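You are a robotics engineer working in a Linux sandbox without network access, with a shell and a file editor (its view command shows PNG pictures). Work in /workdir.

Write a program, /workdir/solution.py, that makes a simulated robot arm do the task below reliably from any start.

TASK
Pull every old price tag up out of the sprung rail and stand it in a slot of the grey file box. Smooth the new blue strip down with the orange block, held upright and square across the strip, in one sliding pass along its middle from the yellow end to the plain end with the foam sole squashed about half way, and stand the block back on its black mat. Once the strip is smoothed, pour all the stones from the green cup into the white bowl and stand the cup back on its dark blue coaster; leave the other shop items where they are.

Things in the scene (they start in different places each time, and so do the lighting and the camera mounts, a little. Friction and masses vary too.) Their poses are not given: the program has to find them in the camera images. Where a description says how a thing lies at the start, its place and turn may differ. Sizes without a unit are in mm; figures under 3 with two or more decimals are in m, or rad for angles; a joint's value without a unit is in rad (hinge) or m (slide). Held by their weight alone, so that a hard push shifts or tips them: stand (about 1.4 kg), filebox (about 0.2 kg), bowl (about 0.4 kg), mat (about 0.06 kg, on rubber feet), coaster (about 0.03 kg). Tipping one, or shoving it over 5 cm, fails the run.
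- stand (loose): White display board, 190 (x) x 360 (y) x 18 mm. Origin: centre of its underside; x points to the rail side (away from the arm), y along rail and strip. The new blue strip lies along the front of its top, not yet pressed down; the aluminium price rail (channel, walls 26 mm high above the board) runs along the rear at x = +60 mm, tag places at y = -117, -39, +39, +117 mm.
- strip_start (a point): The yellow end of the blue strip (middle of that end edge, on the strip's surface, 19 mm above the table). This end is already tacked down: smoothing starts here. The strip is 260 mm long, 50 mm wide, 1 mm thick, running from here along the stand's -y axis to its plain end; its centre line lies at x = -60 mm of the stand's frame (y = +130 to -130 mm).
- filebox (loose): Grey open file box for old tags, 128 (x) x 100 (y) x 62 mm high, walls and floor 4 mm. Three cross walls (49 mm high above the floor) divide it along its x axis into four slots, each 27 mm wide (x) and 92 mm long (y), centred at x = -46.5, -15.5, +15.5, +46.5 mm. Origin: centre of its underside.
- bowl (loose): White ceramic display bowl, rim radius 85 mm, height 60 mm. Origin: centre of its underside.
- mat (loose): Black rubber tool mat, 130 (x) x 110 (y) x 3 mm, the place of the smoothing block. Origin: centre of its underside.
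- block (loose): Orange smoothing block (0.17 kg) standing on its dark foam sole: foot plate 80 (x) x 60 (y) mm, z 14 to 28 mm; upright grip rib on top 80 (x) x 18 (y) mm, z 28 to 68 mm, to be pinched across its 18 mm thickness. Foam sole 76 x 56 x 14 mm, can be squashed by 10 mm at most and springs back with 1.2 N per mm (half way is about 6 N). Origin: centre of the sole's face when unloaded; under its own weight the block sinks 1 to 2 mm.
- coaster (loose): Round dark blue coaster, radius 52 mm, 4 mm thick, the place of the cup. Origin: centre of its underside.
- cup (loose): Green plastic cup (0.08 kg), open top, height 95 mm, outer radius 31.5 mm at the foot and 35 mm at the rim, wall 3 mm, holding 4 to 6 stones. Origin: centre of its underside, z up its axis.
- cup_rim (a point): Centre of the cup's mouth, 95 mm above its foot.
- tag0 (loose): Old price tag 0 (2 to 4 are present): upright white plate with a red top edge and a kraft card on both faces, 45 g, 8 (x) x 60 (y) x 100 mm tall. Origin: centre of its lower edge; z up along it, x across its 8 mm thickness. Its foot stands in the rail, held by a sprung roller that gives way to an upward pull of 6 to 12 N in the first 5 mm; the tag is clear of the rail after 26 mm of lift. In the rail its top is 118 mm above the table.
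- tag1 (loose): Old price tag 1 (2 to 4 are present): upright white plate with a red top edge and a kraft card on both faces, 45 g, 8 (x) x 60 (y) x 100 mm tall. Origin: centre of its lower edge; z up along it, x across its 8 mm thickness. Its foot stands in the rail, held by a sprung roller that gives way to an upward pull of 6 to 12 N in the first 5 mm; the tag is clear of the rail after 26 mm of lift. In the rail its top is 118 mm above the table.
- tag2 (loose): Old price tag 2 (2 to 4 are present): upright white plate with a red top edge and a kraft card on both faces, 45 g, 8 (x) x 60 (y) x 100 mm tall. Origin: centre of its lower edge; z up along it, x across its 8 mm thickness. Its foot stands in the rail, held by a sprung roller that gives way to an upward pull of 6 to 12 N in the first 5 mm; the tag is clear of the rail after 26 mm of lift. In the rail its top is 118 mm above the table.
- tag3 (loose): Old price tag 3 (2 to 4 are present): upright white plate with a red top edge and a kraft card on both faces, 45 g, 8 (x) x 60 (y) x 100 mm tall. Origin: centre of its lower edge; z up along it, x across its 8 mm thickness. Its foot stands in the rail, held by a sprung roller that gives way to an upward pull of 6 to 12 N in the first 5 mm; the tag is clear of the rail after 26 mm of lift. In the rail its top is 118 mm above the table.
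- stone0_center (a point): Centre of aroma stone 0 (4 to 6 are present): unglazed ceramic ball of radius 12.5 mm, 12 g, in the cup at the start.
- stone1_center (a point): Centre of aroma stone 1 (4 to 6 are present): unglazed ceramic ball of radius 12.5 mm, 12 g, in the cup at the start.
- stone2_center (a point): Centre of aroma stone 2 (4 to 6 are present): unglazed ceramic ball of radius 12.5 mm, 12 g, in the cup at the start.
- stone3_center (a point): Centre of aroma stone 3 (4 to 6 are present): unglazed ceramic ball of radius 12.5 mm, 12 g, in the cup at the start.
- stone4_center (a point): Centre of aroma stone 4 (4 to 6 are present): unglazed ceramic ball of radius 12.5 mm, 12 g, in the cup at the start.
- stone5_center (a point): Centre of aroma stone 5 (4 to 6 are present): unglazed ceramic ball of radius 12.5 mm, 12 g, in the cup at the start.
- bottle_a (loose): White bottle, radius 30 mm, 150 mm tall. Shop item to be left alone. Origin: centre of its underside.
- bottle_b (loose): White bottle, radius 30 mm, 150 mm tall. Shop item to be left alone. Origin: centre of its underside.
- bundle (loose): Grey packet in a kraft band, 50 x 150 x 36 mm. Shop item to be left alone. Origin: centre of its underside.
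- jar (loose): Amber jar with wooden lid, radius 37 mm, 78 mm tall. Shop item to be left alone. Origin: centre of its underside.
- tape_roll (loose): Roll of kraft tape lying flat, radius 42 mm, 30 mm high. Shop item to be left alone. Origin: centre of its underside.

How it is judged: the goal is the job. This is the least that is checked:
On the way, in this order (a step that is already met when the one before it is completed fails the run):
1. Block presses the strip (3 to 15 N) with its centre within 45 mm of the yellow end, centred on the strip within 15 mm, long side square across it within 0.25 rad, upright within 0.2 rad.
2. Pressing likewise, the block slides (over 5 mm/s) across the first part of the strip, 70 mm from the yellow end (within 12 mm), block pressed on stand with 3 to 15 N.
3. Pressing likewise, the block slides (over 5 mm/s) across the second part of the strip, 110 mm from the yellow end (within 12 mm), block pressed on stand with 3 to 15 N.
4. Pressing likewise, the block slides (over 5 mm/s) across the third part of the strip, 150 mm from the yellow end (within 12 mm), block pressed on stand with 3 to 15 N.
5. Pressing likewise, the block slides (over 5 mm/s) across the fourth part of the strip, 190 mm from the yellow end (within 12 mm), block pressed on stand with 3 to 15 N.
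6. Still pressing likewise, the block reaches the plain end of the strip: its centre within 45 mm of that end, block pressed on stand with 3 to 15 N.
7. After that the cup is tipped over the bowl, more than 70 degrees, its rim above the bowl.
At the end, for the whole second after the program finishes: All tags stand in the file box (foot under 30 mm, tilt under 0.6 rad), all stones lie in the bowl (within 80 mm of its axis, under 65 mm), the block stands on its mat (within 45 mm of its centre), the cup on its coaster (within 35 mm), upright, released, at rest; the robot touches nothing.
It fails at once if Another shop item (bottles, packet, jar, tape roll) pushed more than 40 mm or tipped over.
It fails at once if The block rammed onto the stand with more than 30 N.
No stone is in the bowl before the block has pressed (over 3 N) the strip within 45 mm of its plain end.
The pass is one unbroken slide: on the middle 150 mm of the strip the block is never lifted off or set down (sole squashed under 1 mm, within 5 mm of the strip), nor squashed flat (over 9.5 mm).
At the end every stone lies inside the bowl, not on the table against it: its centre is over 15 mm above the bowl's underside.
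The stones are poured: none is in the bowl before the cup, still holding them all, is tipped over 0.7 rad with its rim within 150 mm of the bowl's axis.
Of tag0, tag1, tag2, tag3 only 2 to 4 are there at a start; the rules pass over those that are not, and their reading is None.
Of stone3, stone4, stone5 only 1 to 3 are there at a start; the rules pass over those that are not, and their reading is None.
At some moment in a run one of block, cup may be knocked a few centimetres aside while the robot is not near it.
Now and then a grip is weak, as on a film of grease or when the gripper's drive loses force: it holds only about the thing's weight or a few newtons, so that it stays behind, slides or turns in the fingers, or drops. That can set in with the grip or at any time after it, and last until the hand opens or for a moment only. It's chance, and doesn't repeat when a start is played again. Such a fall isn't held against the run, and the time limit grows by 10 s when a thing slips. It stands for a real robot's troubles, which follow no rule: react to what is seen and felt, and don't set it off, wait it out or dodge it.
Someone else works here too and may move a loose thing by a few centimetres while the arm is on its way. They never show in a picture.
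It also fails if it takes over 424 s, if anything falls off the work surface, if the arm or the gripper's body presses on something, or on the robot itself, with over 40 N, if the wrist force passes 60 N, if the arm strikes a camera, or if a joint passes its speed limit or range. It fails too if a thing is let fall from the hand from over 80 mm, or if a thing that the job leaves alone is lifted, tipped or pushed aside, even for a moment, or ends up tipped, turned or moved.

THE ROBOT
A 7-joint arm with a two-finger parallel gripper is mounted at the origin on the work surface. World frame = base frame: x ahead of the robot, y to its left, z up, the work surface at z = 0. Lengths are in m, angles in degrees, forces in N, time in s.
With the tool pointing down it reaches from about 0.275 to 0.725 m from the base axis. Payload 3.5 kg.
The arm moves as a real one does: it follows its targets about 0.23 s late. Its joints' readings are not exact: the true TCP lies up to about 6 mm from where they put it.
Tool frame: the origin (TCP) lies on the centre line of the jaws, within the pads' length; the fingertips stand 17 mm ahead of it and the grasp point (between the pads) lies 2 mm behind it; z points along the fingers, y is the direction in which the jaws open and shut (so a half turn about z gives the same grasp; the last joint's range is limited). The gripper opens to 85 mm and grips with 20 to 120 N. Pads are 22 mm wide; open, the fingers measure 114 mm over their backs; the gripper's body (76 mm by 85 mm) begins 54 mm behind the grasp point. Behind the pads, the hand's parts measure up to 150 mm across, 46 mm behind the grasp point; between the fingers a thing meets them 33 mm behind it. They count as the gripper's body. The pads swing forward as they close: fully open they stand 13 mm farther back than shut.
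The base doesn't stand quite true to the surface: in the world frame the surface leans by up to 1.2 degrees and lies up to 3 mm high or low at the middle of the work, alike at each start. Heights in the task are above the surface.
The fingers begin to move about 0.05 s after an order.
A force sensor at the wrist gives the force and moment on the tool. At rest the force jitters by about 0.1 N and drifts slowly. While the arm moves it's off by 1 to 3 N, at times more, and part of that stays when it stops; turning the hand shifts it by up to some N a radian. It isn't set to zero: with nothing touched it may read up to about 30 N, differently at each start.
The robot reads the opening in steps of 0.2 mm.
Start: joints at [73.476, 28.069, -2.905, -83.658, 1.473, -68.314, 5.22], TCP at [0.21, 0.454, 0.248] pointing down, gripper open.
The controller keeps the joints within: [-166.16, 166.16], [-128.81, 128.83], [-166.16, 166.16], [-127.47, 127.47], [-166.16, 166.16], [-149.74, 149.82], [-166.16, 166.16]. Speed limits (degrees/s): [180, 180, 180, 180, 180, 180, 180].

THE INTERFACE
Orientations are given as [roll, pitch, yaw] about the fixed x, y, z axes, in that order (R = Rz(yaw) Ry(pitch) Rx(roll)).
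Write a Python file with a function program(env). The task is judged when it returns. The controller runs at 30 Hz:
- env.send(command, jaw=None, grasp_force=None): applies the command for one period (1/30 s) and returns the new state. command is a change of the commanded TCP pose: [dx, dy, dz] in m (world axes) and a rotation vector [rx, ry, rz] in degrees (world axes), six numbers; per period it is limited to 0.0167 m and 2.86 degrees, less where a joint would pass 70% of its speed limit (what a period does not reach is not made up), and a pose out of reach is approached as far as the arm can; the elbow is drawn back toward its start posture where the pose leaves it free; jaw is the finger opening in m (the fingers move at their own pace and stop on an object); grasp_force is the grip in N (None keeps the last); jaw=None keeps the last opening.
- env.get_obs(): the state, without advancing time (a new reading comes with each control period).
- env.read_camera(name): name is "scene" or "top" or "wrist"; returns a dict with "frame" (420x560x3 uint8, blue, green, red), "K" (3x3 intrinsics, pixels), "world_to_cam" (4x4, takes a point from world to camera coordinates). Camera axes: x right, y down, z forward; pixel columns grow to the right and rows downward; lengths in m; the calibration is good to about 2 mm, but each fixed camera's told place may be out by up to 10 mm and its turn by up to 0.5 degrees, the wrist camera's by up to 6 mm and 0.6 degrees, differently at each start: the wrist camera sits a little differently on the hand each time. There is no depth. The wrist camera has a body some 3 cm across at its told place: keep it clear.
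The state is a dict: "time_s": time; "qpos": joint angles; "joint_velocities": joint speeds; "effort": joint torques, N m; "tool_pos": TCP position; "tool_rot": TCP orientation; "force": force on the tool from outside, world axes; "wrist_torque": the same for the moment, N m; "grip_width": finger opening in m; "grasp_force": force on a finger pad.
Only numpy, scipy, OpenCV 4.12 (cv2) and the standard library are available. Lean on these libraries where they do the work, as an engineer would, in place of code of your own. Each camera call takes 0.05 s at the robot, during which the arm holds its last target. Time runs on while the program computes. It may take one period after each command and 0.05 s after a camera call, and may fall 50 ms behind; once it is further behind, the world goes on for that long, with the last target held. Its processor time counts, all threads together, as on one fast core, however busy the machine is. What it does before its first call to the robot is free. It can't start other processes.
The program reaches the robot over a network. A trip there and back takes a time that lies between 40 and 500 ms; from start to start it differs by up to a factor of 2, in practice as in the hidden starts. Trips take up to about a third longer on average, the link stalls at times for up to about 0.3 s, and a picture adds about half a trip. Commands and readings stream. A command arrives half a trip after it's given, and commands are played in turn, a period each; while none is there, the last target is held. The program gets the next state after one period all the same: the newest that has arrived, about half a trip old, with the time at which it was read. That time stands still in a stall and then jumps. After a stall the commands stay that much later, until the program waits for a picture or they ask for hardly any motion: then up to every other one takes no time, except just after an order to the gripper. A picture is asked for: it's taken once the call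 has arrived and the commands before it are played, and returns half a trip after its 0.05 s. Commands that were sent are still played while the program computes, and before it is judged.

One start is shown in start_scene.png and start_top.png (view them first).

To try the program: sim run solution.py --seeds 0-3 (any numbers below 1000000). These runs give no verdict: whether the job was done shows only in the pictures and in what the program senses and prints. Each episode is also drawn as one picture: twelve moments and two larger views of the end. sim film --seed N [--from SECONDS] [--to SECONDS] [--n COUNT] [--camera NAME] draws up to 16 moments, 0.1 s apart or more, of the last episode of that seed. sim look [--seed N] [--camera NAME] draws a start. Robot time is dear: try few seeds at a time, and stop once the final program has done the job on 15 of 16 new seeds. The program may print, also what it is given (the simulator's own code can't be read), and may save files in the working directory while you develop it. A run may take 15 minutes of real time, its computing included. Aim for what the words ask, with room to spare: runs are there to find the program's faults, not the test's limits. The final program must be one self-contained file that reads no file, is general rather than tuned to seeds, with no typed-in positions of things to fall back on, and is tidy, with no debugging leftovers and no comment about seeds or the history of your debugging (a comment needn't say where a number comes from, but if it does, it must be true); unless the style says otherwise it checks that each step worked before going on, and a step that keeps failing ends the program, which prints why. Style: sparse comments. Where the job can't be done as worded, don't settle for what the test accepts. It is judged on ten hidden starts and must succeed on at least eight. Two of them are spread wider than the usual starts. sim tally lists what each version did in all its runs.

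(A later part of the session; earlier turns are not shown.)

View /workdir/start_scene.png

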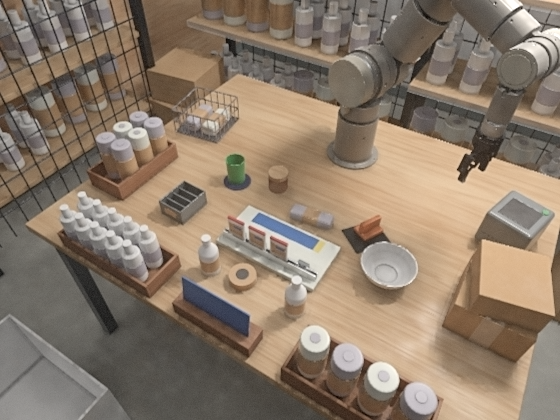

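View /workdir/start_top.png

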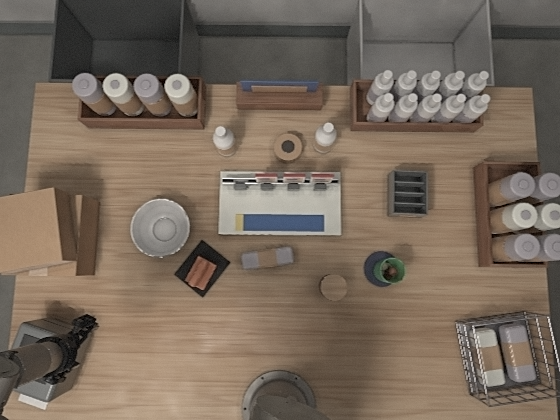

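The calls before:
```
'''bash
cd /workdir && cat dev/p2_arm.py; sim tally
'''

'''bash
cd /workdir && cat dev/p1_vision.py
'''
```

```text


# ---------------------------------------------------------------- arm

RATE = 30
REACH = 0.732
CREEP = 0.0027
DOWN = turn("x", 180)
LINKS = ((0, 0, 0.3448), (0, 0, 0), (0, 0.1194, 0.4166), (0, -0.0994, 0), (0, 0, 0.3312), (0, -0.076, 0), (0, 0, 0))
AXES = np.array([(0, 0, 1), (0, 1, 0), (0, 0, 1), (0, -1, 0), (0, 0, 1), (0, -1, 0), (0, 0, 1)])
WRIST_TO_TCP = 0.3441


def forward(joints):
    T = np.eye(4)
    for link, axis, angle in zip(LINKS, AXES, np.radians(joints)):
        T = T @ twist(np.r_[link, axis * angle])
    return T @ twist((0, 0, WRIST_TO_TCP, 0, 0, np.pi))


def wrist(tool):
    """The wrist's position relative to the shoulder."""
    return tool[:3, 3] - WRIST_TO_TCP * tool[:3, 2] - LINKS[0]


def stretch(tool):
    return np.linalg.norm(wrist(tool))


def azimuth(T):
    return np.degrees(np.arctan2(T[1, 3], T[0, 3]))


def lean_and_heading(tool):
    """Split a tool orientation into a lean from the vertical and a heading the last joint can reach."""
    axis = np.cross(-UP, tool[:3, 2])
    lean = axis / (np.linalg.norm(axis) + 1e-12) * np.arccos(np.clip(-tool[2, 2], -1, 1))
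    heading = yaw_of(twist(np.r_[0, 0, 0, -lean]) @ tool)
    return lean, azimuth(tool) + wrap(heading - azimuth(tool))


def strain(tool):
    """How awkward a tool pose is for the arm; zero if it is comfortable."""
    twisted = abs(lean_and_heading(tool)[1] - azimuth(tool))
    return 1000 * max(0, stretch(tool) - 0.715, 0.38 - stretch(tool)) + 2 * max(0, twisted - 125)


def drawn_in(tool):
    """The pose moved toward the base until it is within reach."""
    x, y, z = wrist(tool)
    excess = max(0, 1 - np.sqrt(REACH ** 2 - z ** 2) / np.hypot(x, y))
    return shift(-excess * x, -excess * y) @ tool


def leaned_in(tool, pivot):
    """The pose swung about a point below it until it is within easy reach."""
    tangent = np.cross(pivot, UP) / np.linalg.norm(pivot[:2])
    swing = frame(pivot) @ twist(np.r_[0, 0, 0, 0.02 * tangent]) @ frame(-pivot)
    for _ in range(25):
        if stretch(tool) <= REACH - 0.015:
            break
        tool = swing @ tool
    return tool


def fingertip(width):
    """How far the fingertips stand ahead of the TCP at a given opening."""
    return 0.017 - 0.013 * (width / 0.085) ** 2


def at_height(tool, z):
    return shift(z=z - tool[2, 3]) @ tool


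class Arm:
    """Streams smooth motions and takes pictures with the hand masked out."""

    def __init__(self, env):
        self.env = env
        self.states = deque([env.get_obs()], maxlen=RATE)
        self.goal = self.home = self.pose()
        self.moved_at = -np.inf
        self.lag = 0.7
        self.mount_error = np.eye(4)
        self.mount = inv(self.home) @ inv(env.read_camera("wrist")["world_to_cam"])

    @property
    def time(self):
        return self.states[-1]["time_s"]

    @property
    def width(self):
        return self.states[-1]["grip_width"]

    def pose(self, age=0):
        state = self.states[-1 - age]
        return frame(state["tool_pos"], Rotation.from_euler("xyz", state["tool_rot"], degrees=True).as_matrix())

    def recent(self, key, count):
        return np.array([state[key] for state in list(self.states)[-count:]])

    def force(self, count=8):
        return self.recent("force", count).mean(axis=0)

    def step(self, target=None, **gripper):
        command = np.zeros(6)
        if target is not None:
            command = np.r_[target[:3, 3] - self.goal[:3, 3], np.degrees(rotvec(target @ inv(self.goal)))]
            self.goal = target
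        self.states.append(self.env.send(command, **gripper))
        if target is not None or gripper:
            self.moved_at = self.time

    def wait(self, seconds):
        for _ in range(int(seconds * RATE)):
            self.step()

    def settle(self):
        """Wait until the readings show the outcome of all commands and the hand is still."""
        for _ in range(3 * RATE):
            if (self.time > self.moved_at + self.lag and np.ptp(self.recent("time_s", 4)) > 0.07
                    and np.ptp(self.recent("tool_pos", 4), axis=0).max() < 0.0004
                    and np.ptp(self.recent("grip_width", 4)) < 0.0005):
                return
            self.step()

    def follow(self, path, seconds, stop=None):
        """Run along path(0..1) with soft ends; returns False if stop() cut it short."""
        count = max(int(seconds * RATE), 8)
        t = (np.arange(count) + 0.5) / count
        pace = np.sin(np.pi / 2 * np.minimum(np.minimum(t, 1 - t) * count / min(18, count / 2), 1)) ** 2
        for s in np.cumsum(pace) / pace.sum():
            self.step(path(s))
            if stop and stop():
                return False
        return True

    def move(self, target, speed=0.25, stop=None, spin=60):
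        start = self.goal
        (lean0, heading0), (lean1, heading1) = lean_and_heading(start), lean_and_heading(target)

        def path(s):
            p = start[:3, 3] + s * (target[:3, 3] - start[:3, 3])
            nearest = min(0.34, np.linalg.norm(start[:2, 3]), np.linalg.norm(target[:2, 3]))
            p[:2] *= max(1, nearest / np.linalg.norm(p[:2]))
            return twist(np.r_[p, lean0 + s * (lean1 - lean0)]) @ turn("z", heading0 + s * (heading1 - heading0)) @ DOWN

        angle = np.hypot(heading1 - heading0, 1.5 * np.degrees(np.linalg.norm(lean1 - lean0)))
        seconds = max(distance(start, target) / speed, angle / spin)
        return self.follow(path, seconds + min(0.6, 0.3 + seconds), stop)

    def travel(self, target, height, stop=None):
        """Move to the target; all but short hops cross the table no lower than the given height."""
        route = [target]
        if np.linalg.norm(target[:2, 3] - self.goal[:2, 3]) > 0.09:
            if self.goal[2, 3] < height - 0.008:
                route.insert(0, drawn_in(at_height(self.goal, height)))
            if target[2, 3] < height - 0.008:
                route.insert(-1, drawn_in(at_height(target, height)))
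        return all(self.move(pose, stop=stop) for pose in route)

    def arrive(self):
        """Settle in free space and make up whatever the controller fell short by."""
        for _ in range(3):
            self.settle()
            target, self.goal = self.goal, self.pose()
            if distance(target, self.goal) < 0.004 and np.linalg.norm(rotvec(target @ inv(self.goal))) < 0.03:
                return
            self.move(target, 0.1, spin=30)
        raise Failure(f"the arm cannot reach {np.round(target[:3, 3], 3)}")

    def feel(self, target, speed, limit):
        """Move without turning; stop and give way if the force changes by more than the limit."""
        rest = self.force()

        def bumped():
            return np.linalg.norm(self.force(3) - rest) > limit

        if self.move(target, speed, bumped):
            self.settle()
            if not bumped():
                return True
        self.move(self.pose(3))
        self.settle()
        return False

    def touch_down(self, depth, force):
        """Creep down, at most by the depth, until something pushes back with the given force."""
        rest = self.force()
        for _ in range(int(depth / CREEP * RATE)):
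            self.step(shift(z=-CREEP / RATE) @ self.goal)
            if self.force(3)[2] - rest[2] > force:
                self.step(at_height(self.goal, self.pose(2)[2, 3]))
                break
        self.settle()

    def grip(self, force):
        self.step(jaw=0.0, grasp_force=force)
        self.settle()

    def open(self, width):
        self.step(jaw=width)
        self.settle()

    def picture(self, camera):
        asked = self.time
        shot = self.env.read_camera(camera)
        self.states.append(self.env.get_obs())
        self.lag += 0.3 * (np.clip(self.time - asked + 0.15, 0.5, 1.2) - self.lag)
        return View(shot["frame"], shot["K"], shot["world_to_cam"])

    def look(self, free=True):
        """A wrist picture taken at rest."""
        self.arrive() if free else self.settle()
        view = self.picture("wrist")
        view.tool, view.joints = inv(self.mount @ view.to_cam), self.states[-1]["qpos"]
        view.to_cam = inv(self.mount_error) @ view.to_cam
        half = self.width / 2
        for side in (-1, 1):
            pad = cuboid((-0.014, 0.014), (side * (half - 0.002), side * (half + 0.014)), (fingertip(self.width) + 0.002,))
            linkage = cuboid((-0.02, 0.02), (side * (half - 0.006), side * 0.08), (-0.045,))
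            view.hide(apply(view.tool, np.vstack([pad, linkage])))
        return view


def adjust(views, stand, mount_slack, joint_slack):
    """Fit the stand, the camera's seat and the joint offsets to several wrist views at once.

    Returns the stand's pose, the correction to the seat and the typical edge error of the worst view.
    """
    slack = np.r_[[0.02] * 3, [0.03] * 3, mount_slack, [joint_slack] * 7] + 1e-9

    def residuals(x):
        d = x * slack
        errors = []
        for view, edges in views:
            sag = forward(view.joints + d[12:]) @ inv(forward(view.joints))
            seen = inv(view.to_cam) @ inv(twist(d[6:12])) @ view.to_cam @ inv(sag) @ stand @ twist(d[:6])
            errors.append(edge_errors(view, seen, edges))
        return np.r_[np.concatenate(errors), x]

    fit = least_squares(residuals, np.zeros(19), loss="soft_l1", f_scale=0.7, ftol=1e-4)
    d = fit.x * slack
    per_view = np.split(np.abs(fit.fun), np.cumsum([len(edges[0]) for _, edges in views]))[:-1]
    return stand @ twist(d[:6]), twist(d[6:12]), max(np.percentile(errors, 60) for errors in per_view)
version 1, dev/probe.py: 1 runs, on seeds 0; peak wrist force 1 N, highest fall 0 mm, largest shift of a thing to be left alone 0 mm
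version 2, dev/probe2.py: 2 runs, on seeds 7-8; peak wrist force 28 N, highest fall 0 mm, largest shift of a thing to be left alone 0 mm
version 3, dev/run.py: 1 runs, on seeds 0; peak wrist force 12 N, highest fall 59 mm, largest shift of a thing to be left alone 0 mm
version 4, dev/run.py: 4 runs, on seeds 1-4; peak wrist force 12 N, highest fall 72 mm, largest shift of a thing to be left alone 0 mm
version 5, dev/run.py: 1 runs, on seeds 5; peak wrist force 7 N, highest fall 86 mm, largest shift of a thing to be left alone 4 mm
version 6, dev/run.py: 1 runs, on seeds 1; peak wrist force 14 N, highest fall 86 mm, largest shift of a thing to be left alone 0 mm
version 7, dev/run.py: 1 runs, on seeds 1; peak wrist force 23 N, highest fall 86 mm, largest shift of a thing to be left alone 0 mm
version 8, dev/run.py: 6 runs, on seeds 8-13; peak wrist force 22 N, highest fall 79 mm, largest shift of a thing to be left alone 0 mm
version 9, dev/run.py: 8 runs, on seeds 161,165,173,177,189,236,250,257; peak wrist force 18 N, highest fall 70 mm, largest shift of a thing to be left alone 0 mm
The program as it stands hasn't run.
```

```text
"""File the old price tags, smooth the new strip and pour the stones into the bowl.

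Poses are 4x4 matrices in the base frame; lengths in m, angles in degrees.
"""
import itertools
from collections import deque, namedtuple

import cv2
import numpy as np
from scipy.ndimage import map_coordinates
from scipy.optimize import least_squares
from scipy.spatial.transform import Rotation

cv2.setNumThreads(1)

UP = np.array([0.0, 0.0, 1.0])
TAG_PLACES = (-0.117, -0.039, 0.039, 0.117)
SLOTS = (-0.0465, -0.0155, 0.0155, 0.0465)
WORK_X, WORK_Y = (0.2, 0.82), (-0.6, 0.6)


class Failure(Exception):
    """A step that could not be done."""


# ---------------------------------------------------------------- geometry

def frame(p=(0, 0, 0), rot=None):
    T = np.eye(4)
    T[:3, 3] = p
    if rot is not None:
        T[:3, :3] = rot
    return T


def shift(x=0.0, y=0.0, z=0.0):
    return frame((x, y, z))


def turn(axis, degrees):
    return frame(rot=Rotation.from_euler(axis, degrees, degrees=True).as_matrix())


def twist(v):
    return frame(v[:3], cv2.Rodrigues(np.array(v[3:6], float))[0])


def rotvec(R):
    return Rotation.from_matrix(R[:3, :3]).as_rotvec()


def inv(T):
    return frame(-T[:3, :3].T @ T[:3, 3], T[:3, :3].T)


def apply(T, points):
    return np.asarray(points) @ T[:3, :3].T + T[:3, 3]


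def yaw_of(T):
    return np.degrees(np.arctan2(T[1, 0], T[0, 0]))


def wrap(degrees, period=360):
    return (degrees + period / 2) % period - period / 2


def distance(A, B):
    return np.linalg.norm(A[:3, 3] - B[:3, 3])


def tilt_of(T):
    return np.degrees(np.arccos(np.clip(T[2, 2], -1, 1)))


def blend(A, B, s):
    spin = cv2.Rodrigues(s * rotvec(B @ inv(A)))[0]
    return frame(A[:3, 3] + s * (B[:3, 3] - A[:3, 3]), spin @ A[:3, :3])


def cuboid(xs, ys, zs):
    return np.array(list(itertools.product(xs, ys, zs)), float)


def slab(lx, ly, *zs):
    return cuboid((-lx / 2, lx / 2), (-ly / 2, ly / 2), zs)


def rings(*radius_height):
    a = np.linspace(0, 2 * np.pi, 36, endpoint=False)
    return np.vstack([np.c_[r * np.cos(a), r * np.sin(a), np.full(a.size, z)] for r, z in radius_height])


# ---------------------------------------------------------------- vision

# A model is a list of outlines: (channel that is higher inside than outside, convex parts, weight).
MODELS = {
    "stand": [("shade", [cuboid((-0.085, -0.035), (-0.13, 0.1075), (0.019,))], 1.4),
              ("yellow", [cuboid((-0.085, -0.035), (0.1075, 0.13), (0.019,))], 0.25),
              ("grey", [slab(0.19, 0.36, 0, 0.017)], 0.7)],
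    "box": [("grey", [slab(0.128, 0.1, 0.062)], 1), ("dark", [slab(0.12, 0.092, 0.062)], 0.7),
            ("light", [slab(0.004, 0.092, 0.053) + (x, 0, 0) for x in (-0.031, 0, 0.031)], 0.3)],
    "bowl": [("grey", [rings((0.085, 0.06), (0.04, 0))], 1)],
    "mat": [("dark", [slab(0.13, 0.11, 0, 0.003)], 1)],
    "block": [("orange", [slab(0.08, 0.06, 0.014, 0.028), slab(0.078, 0.018, 0.028, 0.067)], 1)],
    "coaster": [("grey", [rings((0.052, 0), (0.052, 0.004))], 1)],
    "cup": [("green", [rings((0.0315, 0), (0.035, 0.095))], 1)],
    "tag": [("reddish", [slab(0.0086, 0.0606, 0.0935, 0.1)], 1)],
    "fallen tag": [("tan", [cuboid((0.0043,), (-0.026, 0.026), (0.0295, 0.0815))], 1),
                   ("dark", [cuboid((0.0045,), (-0.022, 0.022), (0.042, 0.045))], 0.4),
                   ("red", [slab(0.008, 0.06, 0.094, 0.1)], 0.5)],
    "tag on edge": [("pale", [cuboid((-0.004, 0.004), (0.03,), (0.02, 0.0935))], 1),
                    ("red", [cuboid((-0.004, 0.004), (0.03,), (0.0935, 0.1))], 0.25)],
}
BODIES = {
    "tag": [slab(0.013, 0.066, -0.003, 0.103)],
    "fallen tag": [slab(0.013, 0.066, -0.003, 0.103)],
    "block": [slab(0.086, 0.066, 0, 0.03), slab(0.086, 0.024, 0.03, 0.071)],
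    "cup": [rings((0.036, -0.003), (0.039, 0.098))],
}
ROUND = ("bowl", "coaster", "cup")


class View:
    """One picture with its camera pose and the regions hidden by the hand."""

    def __init__(self, image, K, to_cam):
        self.K, self.to_cam = np.asarray(K), np.asarray(to_cam)
        self.clear = np.zeros(image.shape[:2], np.uint8)
        self.clear[4:-4, 4:-4] = 1
        self.channels = dict(zip("bgr", cv2.split(cv2.GaussianBlur(image.astype(np.float32), (0, 0), 0.8) + 12)))

    def channel(self, name):
        if name not in self.channels:
            b, g, r = (self.channels[c] for c in "bgr")
            self.channels[name] = {
                "grey": lambda: np.minimum(2.5 * (b - r) / (b + r), 0.1),
                "blue": lambda: 1.5 * (b - r) / (b + r),
                "red": lambda: 2.5 * (r - g) / (r + g),
                "green": lambda: 6 * (2 * g - r - b) / (2 * g + r + b),
                "reddish": lambda: np.minimum(self.channel("red"), 0.38),
                "orange": lambda: (r - g) / 120,
                "yellow": lambda: (g - b) / 200,
                "tan": lambda: -0.6 * np.log(b),
                "pale": lambda: 0.6 * np.log(b),
                "light": lambda: 0.5 * np.log(g),
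                "dark": lambda: -0.5 * np.log(r),
                "shade": lambda: -(0.3 * r + 0.59 * g + 0.11 * b) / 150,
            }[name]()
        return self.channels[name]

    def project(self, points):
        c = apply(self.to_cam, points)
        return c[..., :2] / np.maximum(c[..., 2:], 0.01) * np.diag(self.K)[:2] + self.K[:2, 2]

    def unproject(self, pixel, z):
        cam = inv(self.to_cam)
        ray = cam[:3, :3] @ np.linalg.solve(self.K, [pixel[0], pixel[1], 1.0])
        return cam[:3, 3] + ray * (z - cam[2, 3]) / ray[2]

    def pixel_size(self, point):
        return apply(self.to_cam, point)[2] / self.K[0, 0]

    def sample(self, name, pixels, order=1):
        return map_coordinates(self.channel(name), [pixels[..., 1], pixels[..., 0]], order=order, mode="nearest")

    def sees(self, pixels):
        return map_coordinates(self.clear, [pixels[..., 1], pixels[..., 0]], order=0) > 0

    def hide(self, points):
        hull = cv2.convexHull(np.clip(self.project(points), -5000, 5000).astype(np.int32))
        cv2.fillConvexPoly(self.clear, hull, 0)

    def plan(self, name, z, cell):
        """A channel resampled on the work area at height z; rows run along x, columns along y."""
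        x, y = np.meshgrid(np.arange(*WORK_X, cell), np.arange(*WORK_Y, cell), indexing="ij")
        grid = np.dstack([x, y, np.full_like(x, z)])
        return self.sample(name, self.project(grid)), grid


def outline(view, parts, pose, count):
    """Model points on the silhouette of a union of convex parts, and their outward image normals."""
    pixels = [view.project(apply(pose, part)).astype(np.float32) for part in parts]
    hulls = [cv2.convexHull(px, returnPoints=False).ravel() for px in pixels]
    points, normals = [], []
    for k, (part, px, hull) in enumerate(zip(parts, pixels, hulls)):
        following = np.roll(hull, -1)
        edge = px[following] - px[hull]
        length = np.linalg.norm(edge, axis=1) + 1e-9
        share = length if len(part) > 8 else np.sqrt(length)
        ends = np.cumsum(share)
        s = (np.arange(count) + 0.5) / count * ends[-1]
        i = np.searchsorted(ends, s)
        f = ((ends[i] - s) / share[i])[:, None]
        p = part[hull[i]] * f + part[following[i]] * (1 - f)
        keep = np.ones(count, bool)
        for j in range(len(parts)):
            if j != k:
                other = pixels[j][hulls[j]]
                keep &= [cv2.pointPolygonTest(other, tuple(u), True) < -1 for u in view.project(apply(pose, p))]
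        points.append(p[keep])
        normals.append((np.c_[edge[i, 1], -edge[i, 0]] / length[i, None])[keep])
    return np.vstack(points), np.vstack(normals)


def contrast(view, model, pose, step, shifts=np.zeros((1, 3))):
    """Edge contrast along the outline for each shift of the pose, tolerant to errors of about one step."""
    gap = 0.7 * step / view.pixel_size(pose[:3, 3]) + 1
    score = np.zeros(len(shifts))
    for name, parts, weight in model:
        points, normals = outline(view, parts, pose, int(48 * weight))
        px = view.project(apply(pose, points) + shifts[:, None])
        drop = view.sample(name, px - gap * normals, 0) - view.sample(name, px + gap * normals, 0)
        score += (np.clip(drop, -0.3, 0.3) * view.sees(px)).sum(axis=1)
    return score


def search(view, model, pose, span, yaws, count):
    """The best distinct poses on a grid of shifts and turns around the given one."""
    step = max(span / 12, 1.5 * view.pixel_size(pose[:3, 3]))
    ticks = np.arange(-round(span / step), round(span / step) + 1) * step
    shifts = cuboid(ticks, ticks, (0,))
    turned = [pose @ turn("z", yaw) for yaw in yaws]
    scores = np.array([contrast(view, model, T, step, shifts) for T in turned])
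    scores -= 2 * np.linalg.norm(shifts, axis=1)
    for _ in range(count):
        i, j = np.unravel_index(scores.argmax(), scores.shape)
        yield frame(shifts[j]) @ turned[i]
        scores[:, np.linalg.norm(shifts - shifts[j], axis=1) < 0.015] = -np.inf


def find_edges(view, model, pose, reach):
    """Match outline points to image edges: model points, normals, edge pixels, number looked for."""
    offsets = np.arange(-reach - 1.5, reach + 1.6, 0.5)
    found, sought = [], 0
    for name, parts, weight in model:
        points, normals = outline(view, parts, pose, int(100 * weight))
        px = view.project(apply(pose, points))
        seen = view.sees(px + reach * normals) & view.sees(px - reach * normals)
        points, normals, px = points[seen], normals[seen], px[seen]
        sought += len(px)
        profile = view.sample(name, px[:, None] + offsets[:, None] * normals[:, None])
        drop = profile[:, :-4] - profile[:, 4:]
        at = offsets[2:-2]
        k = (drop * (1 - 0.4 * (at / reach) ** 2))[:, 1:-1].argmax(axis=1) + 1
        a, b, c = (drop[np.arange(len(k)), k + j] for j in (-1, 0, 1))
        fine = np.clip(0.5 * (a - c) / np.minimum(a - 2 * b + c, -1e-6), -1, 1)
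        edge = px + (at[k] + 0.5 * fine)[:, None] * normals
        found.append(np.c_[points, normals, edge][b > 0.06])
    found = np.vstack(found)
    return found[:, :3], found[:, 3:5], found[:, 5:], sought


def edge_errors(view, pose, edges):
    points, normals, pixels, _ = edges
    return ((view.project(apply(pose, points)) - pixels) * normals).sum(axis=1)


def refine(view, model, start, slack, reaches=(9, 5, 3)):
    """Fit a pose to the edges; slack is the prior spread of its six coordinates.

    Returns the pose, the share of the visible outline that agrees with it, and a score to rank rival fits.
    """
    x = np.zeros(6)
    slack = np.maximum(slack, 1e-6)
    for reach in reaches:
        edges = find_edges(view, model, start @ twist(x * slack), reach)
        if len(edges[0]) < 12:
            return start, 0.0, -np.inf
        scale = max(0.7, reach / 4)

        def residuals(x):
            e = edge_errors(view, start @ twist(x * slack), edges)
            return np.r_[np.sign(e) * scale * np.sqrt(np.log1p((e / scale) ** 2)), 3 * x]

        x = least_squares(residuals, x, method="lm", max_nfev=60, ftol=1e-4).x
    pose = start @ twist(x * slack)
    agree = np.abs(edge_errors(view, pose, edges)) < max(1.2, 0.0012 / view.pixel_size(pose[:3, 3]))
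    return pose, agree.sum() / max(edges[3], 40), agree.sum() - 0.4 * edges[3]


def locate(view, name, guess, span, yaw_span=0, height_slack=0.003):
    """Find a thing that stands level near the guess."""
    model = MODELS[name]
    is_round = name in ROUND
    yaws = (0,) if is_round else np.arange(-yaw_span, yaw_span + 1, 3 if name == "stand" else 6)
    reaches = (9, 5, 3) if view.pixel_size(guess[:3, 3]) < 0.0015 else (3, 2)
    slack = [0.02, 0.02, height_slack, 0, 0, 0 if is_round else 0.2]
    starts = [guess, *search(view, model, guess, span, yaws, 3 if name in ("box", "stand") else 1)]
    fits = [refine(view, model, start, slack, reaches) for start in starts]
    if name in ("box", "stand"):
        best = max(fits, key=lambda fit: fit[2])[0]
        best = shift(z=guess[2, 3] - best[2, 3]) @ best
        fits.append(refine(view, model, next(search(view, model, best, 0.012, (-2, 0, 2), 1)), slack, reaches[1:]))
    return max(fits, key=lambda fit: fit[2])[:2]


def peaks(likeness, grid, inner, outer, count):
    """Centres of the discs that are most alike inside the inner radius and unlike beyond the outer."""
    cell = grid[1, 0, 0] - grid[0, 0, 0]
    n = int((outer + 0.02) / cell)
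    r = np.hypot(*np.mgrid[-n:n + 1, -n:n + 1]) * cell
    disc, ring = r < inner, (r > outer) & (r < outer + 0.02)
    score = cv2.filter2D(likeness.astype(np.float32), -1, disc / disc.sum() - 0.5 * ring / ring.sum())
    for _ in range(count):
        i = np.unravel_index(score.argmax(), score.shape)
        yield grid[i][:2], score[i]
        score[np.linalg.norm(grid - grid[i], axis=2) < outer] = -1


def spot(view, name, taken=()):
    """Find a thing anywhere on the work area in an overhead view; returns pose and quality."""
    height, inner, outer, yaw_span = {
        "stand": (0.019, 0.025, 0.14, 0), "box": (0.04, 0.05, 0.085, 90), "bowl": (0.06, 0.08, 0.09, 0),
        "block": (0.04, 0.03, 0.055, 90), "cup": (0.06, 0.035, 0.06, 0)}[name]

    def excess(channel):
        values = view.plan(channel, height, 0.004)[0]
        return values - np.median(values)

    grid = view.plan("grey", height, 0.004)[1]
    likeness = {
        "stand": lambda: excess("blue") > 0.36,
        "box": lambda: (excess("grey") > 0.15) & (excess("dark") > -0.08) & (excess("green") < 0.1),
        "bowl": lambda: (excess("grey") > 0.15) & (excess("dark") < 0.2),
        "block": lambda: (excess("red") > 0.07) & (excess("orange") > 0.08),
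        "cup": lambda: excess("green") > 0.1,
    }[name]()
    for pose, (lx, ly) in taken:
        local = np.abs(apply(inv(pose), grid))
        likeness &= (local[..., 0] > lx / 2) | (local[..., 1] > ly / 2)
    best = (None, 0.0)
    for xy, score in peaks(likeness, grid, inner, outer, 4):
        if score > 0.15:
            guess = shift(*xy)
            if name == "stand":
                near = likeness & (np.linalg.norm(grid - guess[:3, 3], axis=2) < 0.26)
                labels = cv2.connectedComponents(near.astype(np.uint8))[1]
                strip = grid[labels == np.bincount(labels[near]).argmax()][:, :2]
                along = np.linalg.eigh(np.cov(strip.T))[1][:, 1]
                yaw = wrap(np.degrees(np.arctan2(along[1], along[0])) - 90, 180)
                guess, yaw_span = shift(*strip.mean(axis=0)) @ turn("z", yaw) @ shift(0.06, 0.01), 3
            pose, support = locate(view, name, guess, 0.025, yaw_span, 0)
            if support * score > best[1]:
                best = (pose, support * score)
    return best


def red_bars(view, least_area=150):
    """The tags' red edges in a wrist view, each as the pixels of its two ends."""
    red = (view.channel("red") > 0.45) & (view.channel("g") < 1.2 * view.channel("b")) & (view.clear > 0)
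    count, labels = cv2.connectedComponents(red.astype(np.uint8))
    bars = []
    for label in range(1, count):
        pixels = np.argwhere(labels == label)[:, ::-1]
        if len(pixels) > least_area:
            spread, axes = np.linalg.eigh(np.cov(pixels.T))
            bars.append(pixels.mean(axis=0) + np.outer((-1, 1), np.sqrt(3 * spread[1]) * axes[:, 1]))
    return bars


def find_fallen_tag(view, ground):
    """The pose of a tag that lies face up (x up) or on its side edge (y up), or None."""
    flat, on_edge = [], []
    for bar in red_bars(view, 40):
        for height, way, pitch in itertools.product(np.arange(0.008, 0.09, 0.012), (1, -1), (-20, 0, 20, 40)):
            a, b = (view.unproject(end, ground + height) for end in bar[::way])
            heading = np.degrees(np.arctan2(b[1] - a[1], b[0] - a[0])) - 90
            flat.append(frame((a + b) / 2) @ turn("z", heading) @ turn("y", pitch - 90) @ shift(-0.004, 0, -0.097))
        for height, heading, pixel in itertools.product((0.06, 0.078), range(0, 360, 4), (bar.mean(axis=0), *bar)):
            on_edge.append(frame(view.unproject(pixel, ground + height)) @ turn("xz", (90, heading)) @ shift(0, -0.03, -0.097))
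    on_edge = [pose for pose in on_edge if view.sample("red", view.project(apply(pose, [(0, 0.03, 0.07)])))[0] < 0.15]
    for name, guesses, slack in (("fallen tag", flat, (0.015, 0.015, 0.015, 0.15, 0.15, 0.15)),
                                 ("tag on edge", on_edge, (0.01, 0.002, 0.01, 0, 0.15, 0))):
        model = MODELS[name]
        guesses.sort(key=lambda pose: -contrast(view, model, pose, 0.002)[0])
        fits = [refine(view, model, guess, slack, (10, 6, 3, 3)) for guess in guesses[:8]]
        fits = [fit for fit in fits if fit[1] > 0.65 and fit[2] > 40 and abs(fit[0][2, 2]) < 0.8]
        if fits:
            return max(fits, key=lambda fit: fit[2] - 15 * abs(fit[0][2, 2]))[0]
    return None


def shows_empty(view, cup):
    """Whether the floor of the cup is green all over."""
    floor = view.project(apply(cup, rings(*((r, 0.014) for r in np.arange(0.002, 0.021, 0.003)))))
    return (view.sample("green", floor) > 0.2).mean() > 0.9


def count_stones(view, bowl):
    """Count the places in the bowl that are ringed by edges at a stone's radius."""
    centre = apply(bowl, (0, 0, 0.018))
    radius = 0.0125 / view.pixel_size(centre)
    slopes = [cv2.Sobel(view.channel(c), -1, 1, 0) + 1j * cv2.Sobel(view.channel(c), -1, 0, 1) for c in "bgr"]
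    edges = sum(slope ** 2 for slope in slopes)
    edges /= np.abs(edges) + 500
    ticks = np.arange(-int(radius) - 3, int(radius) + 4)
    spokes = ticks + 1j * ticks[:, None]
    weight = np.exp(-(np.abs(spokes) - radius) ** 2 / 2)
    ring = weight / weight.sum() * np.exp(2j * np.angle(spokes))
    score = cv2.filter2D(edges.real.copy(), -1, ring.real.copy()) + cv2.filter2D(edges.imag.copy(), -1, ring.imag.copy())
    pixels = np.dstack(np.indices(score.shape)[::-1])
    score[np.linalg.norm(pixels - view.project(centre), axis=2) > 4.5 * radius] = 0
    stones = 0
    while score.max() > 0.4:
        stones += 1
        score[np.linalg.norm(pixels - pixels.reshape(-1, 2)[score.argmax()], axis=2) < 1.6 * radius] = 0
    return stones
```

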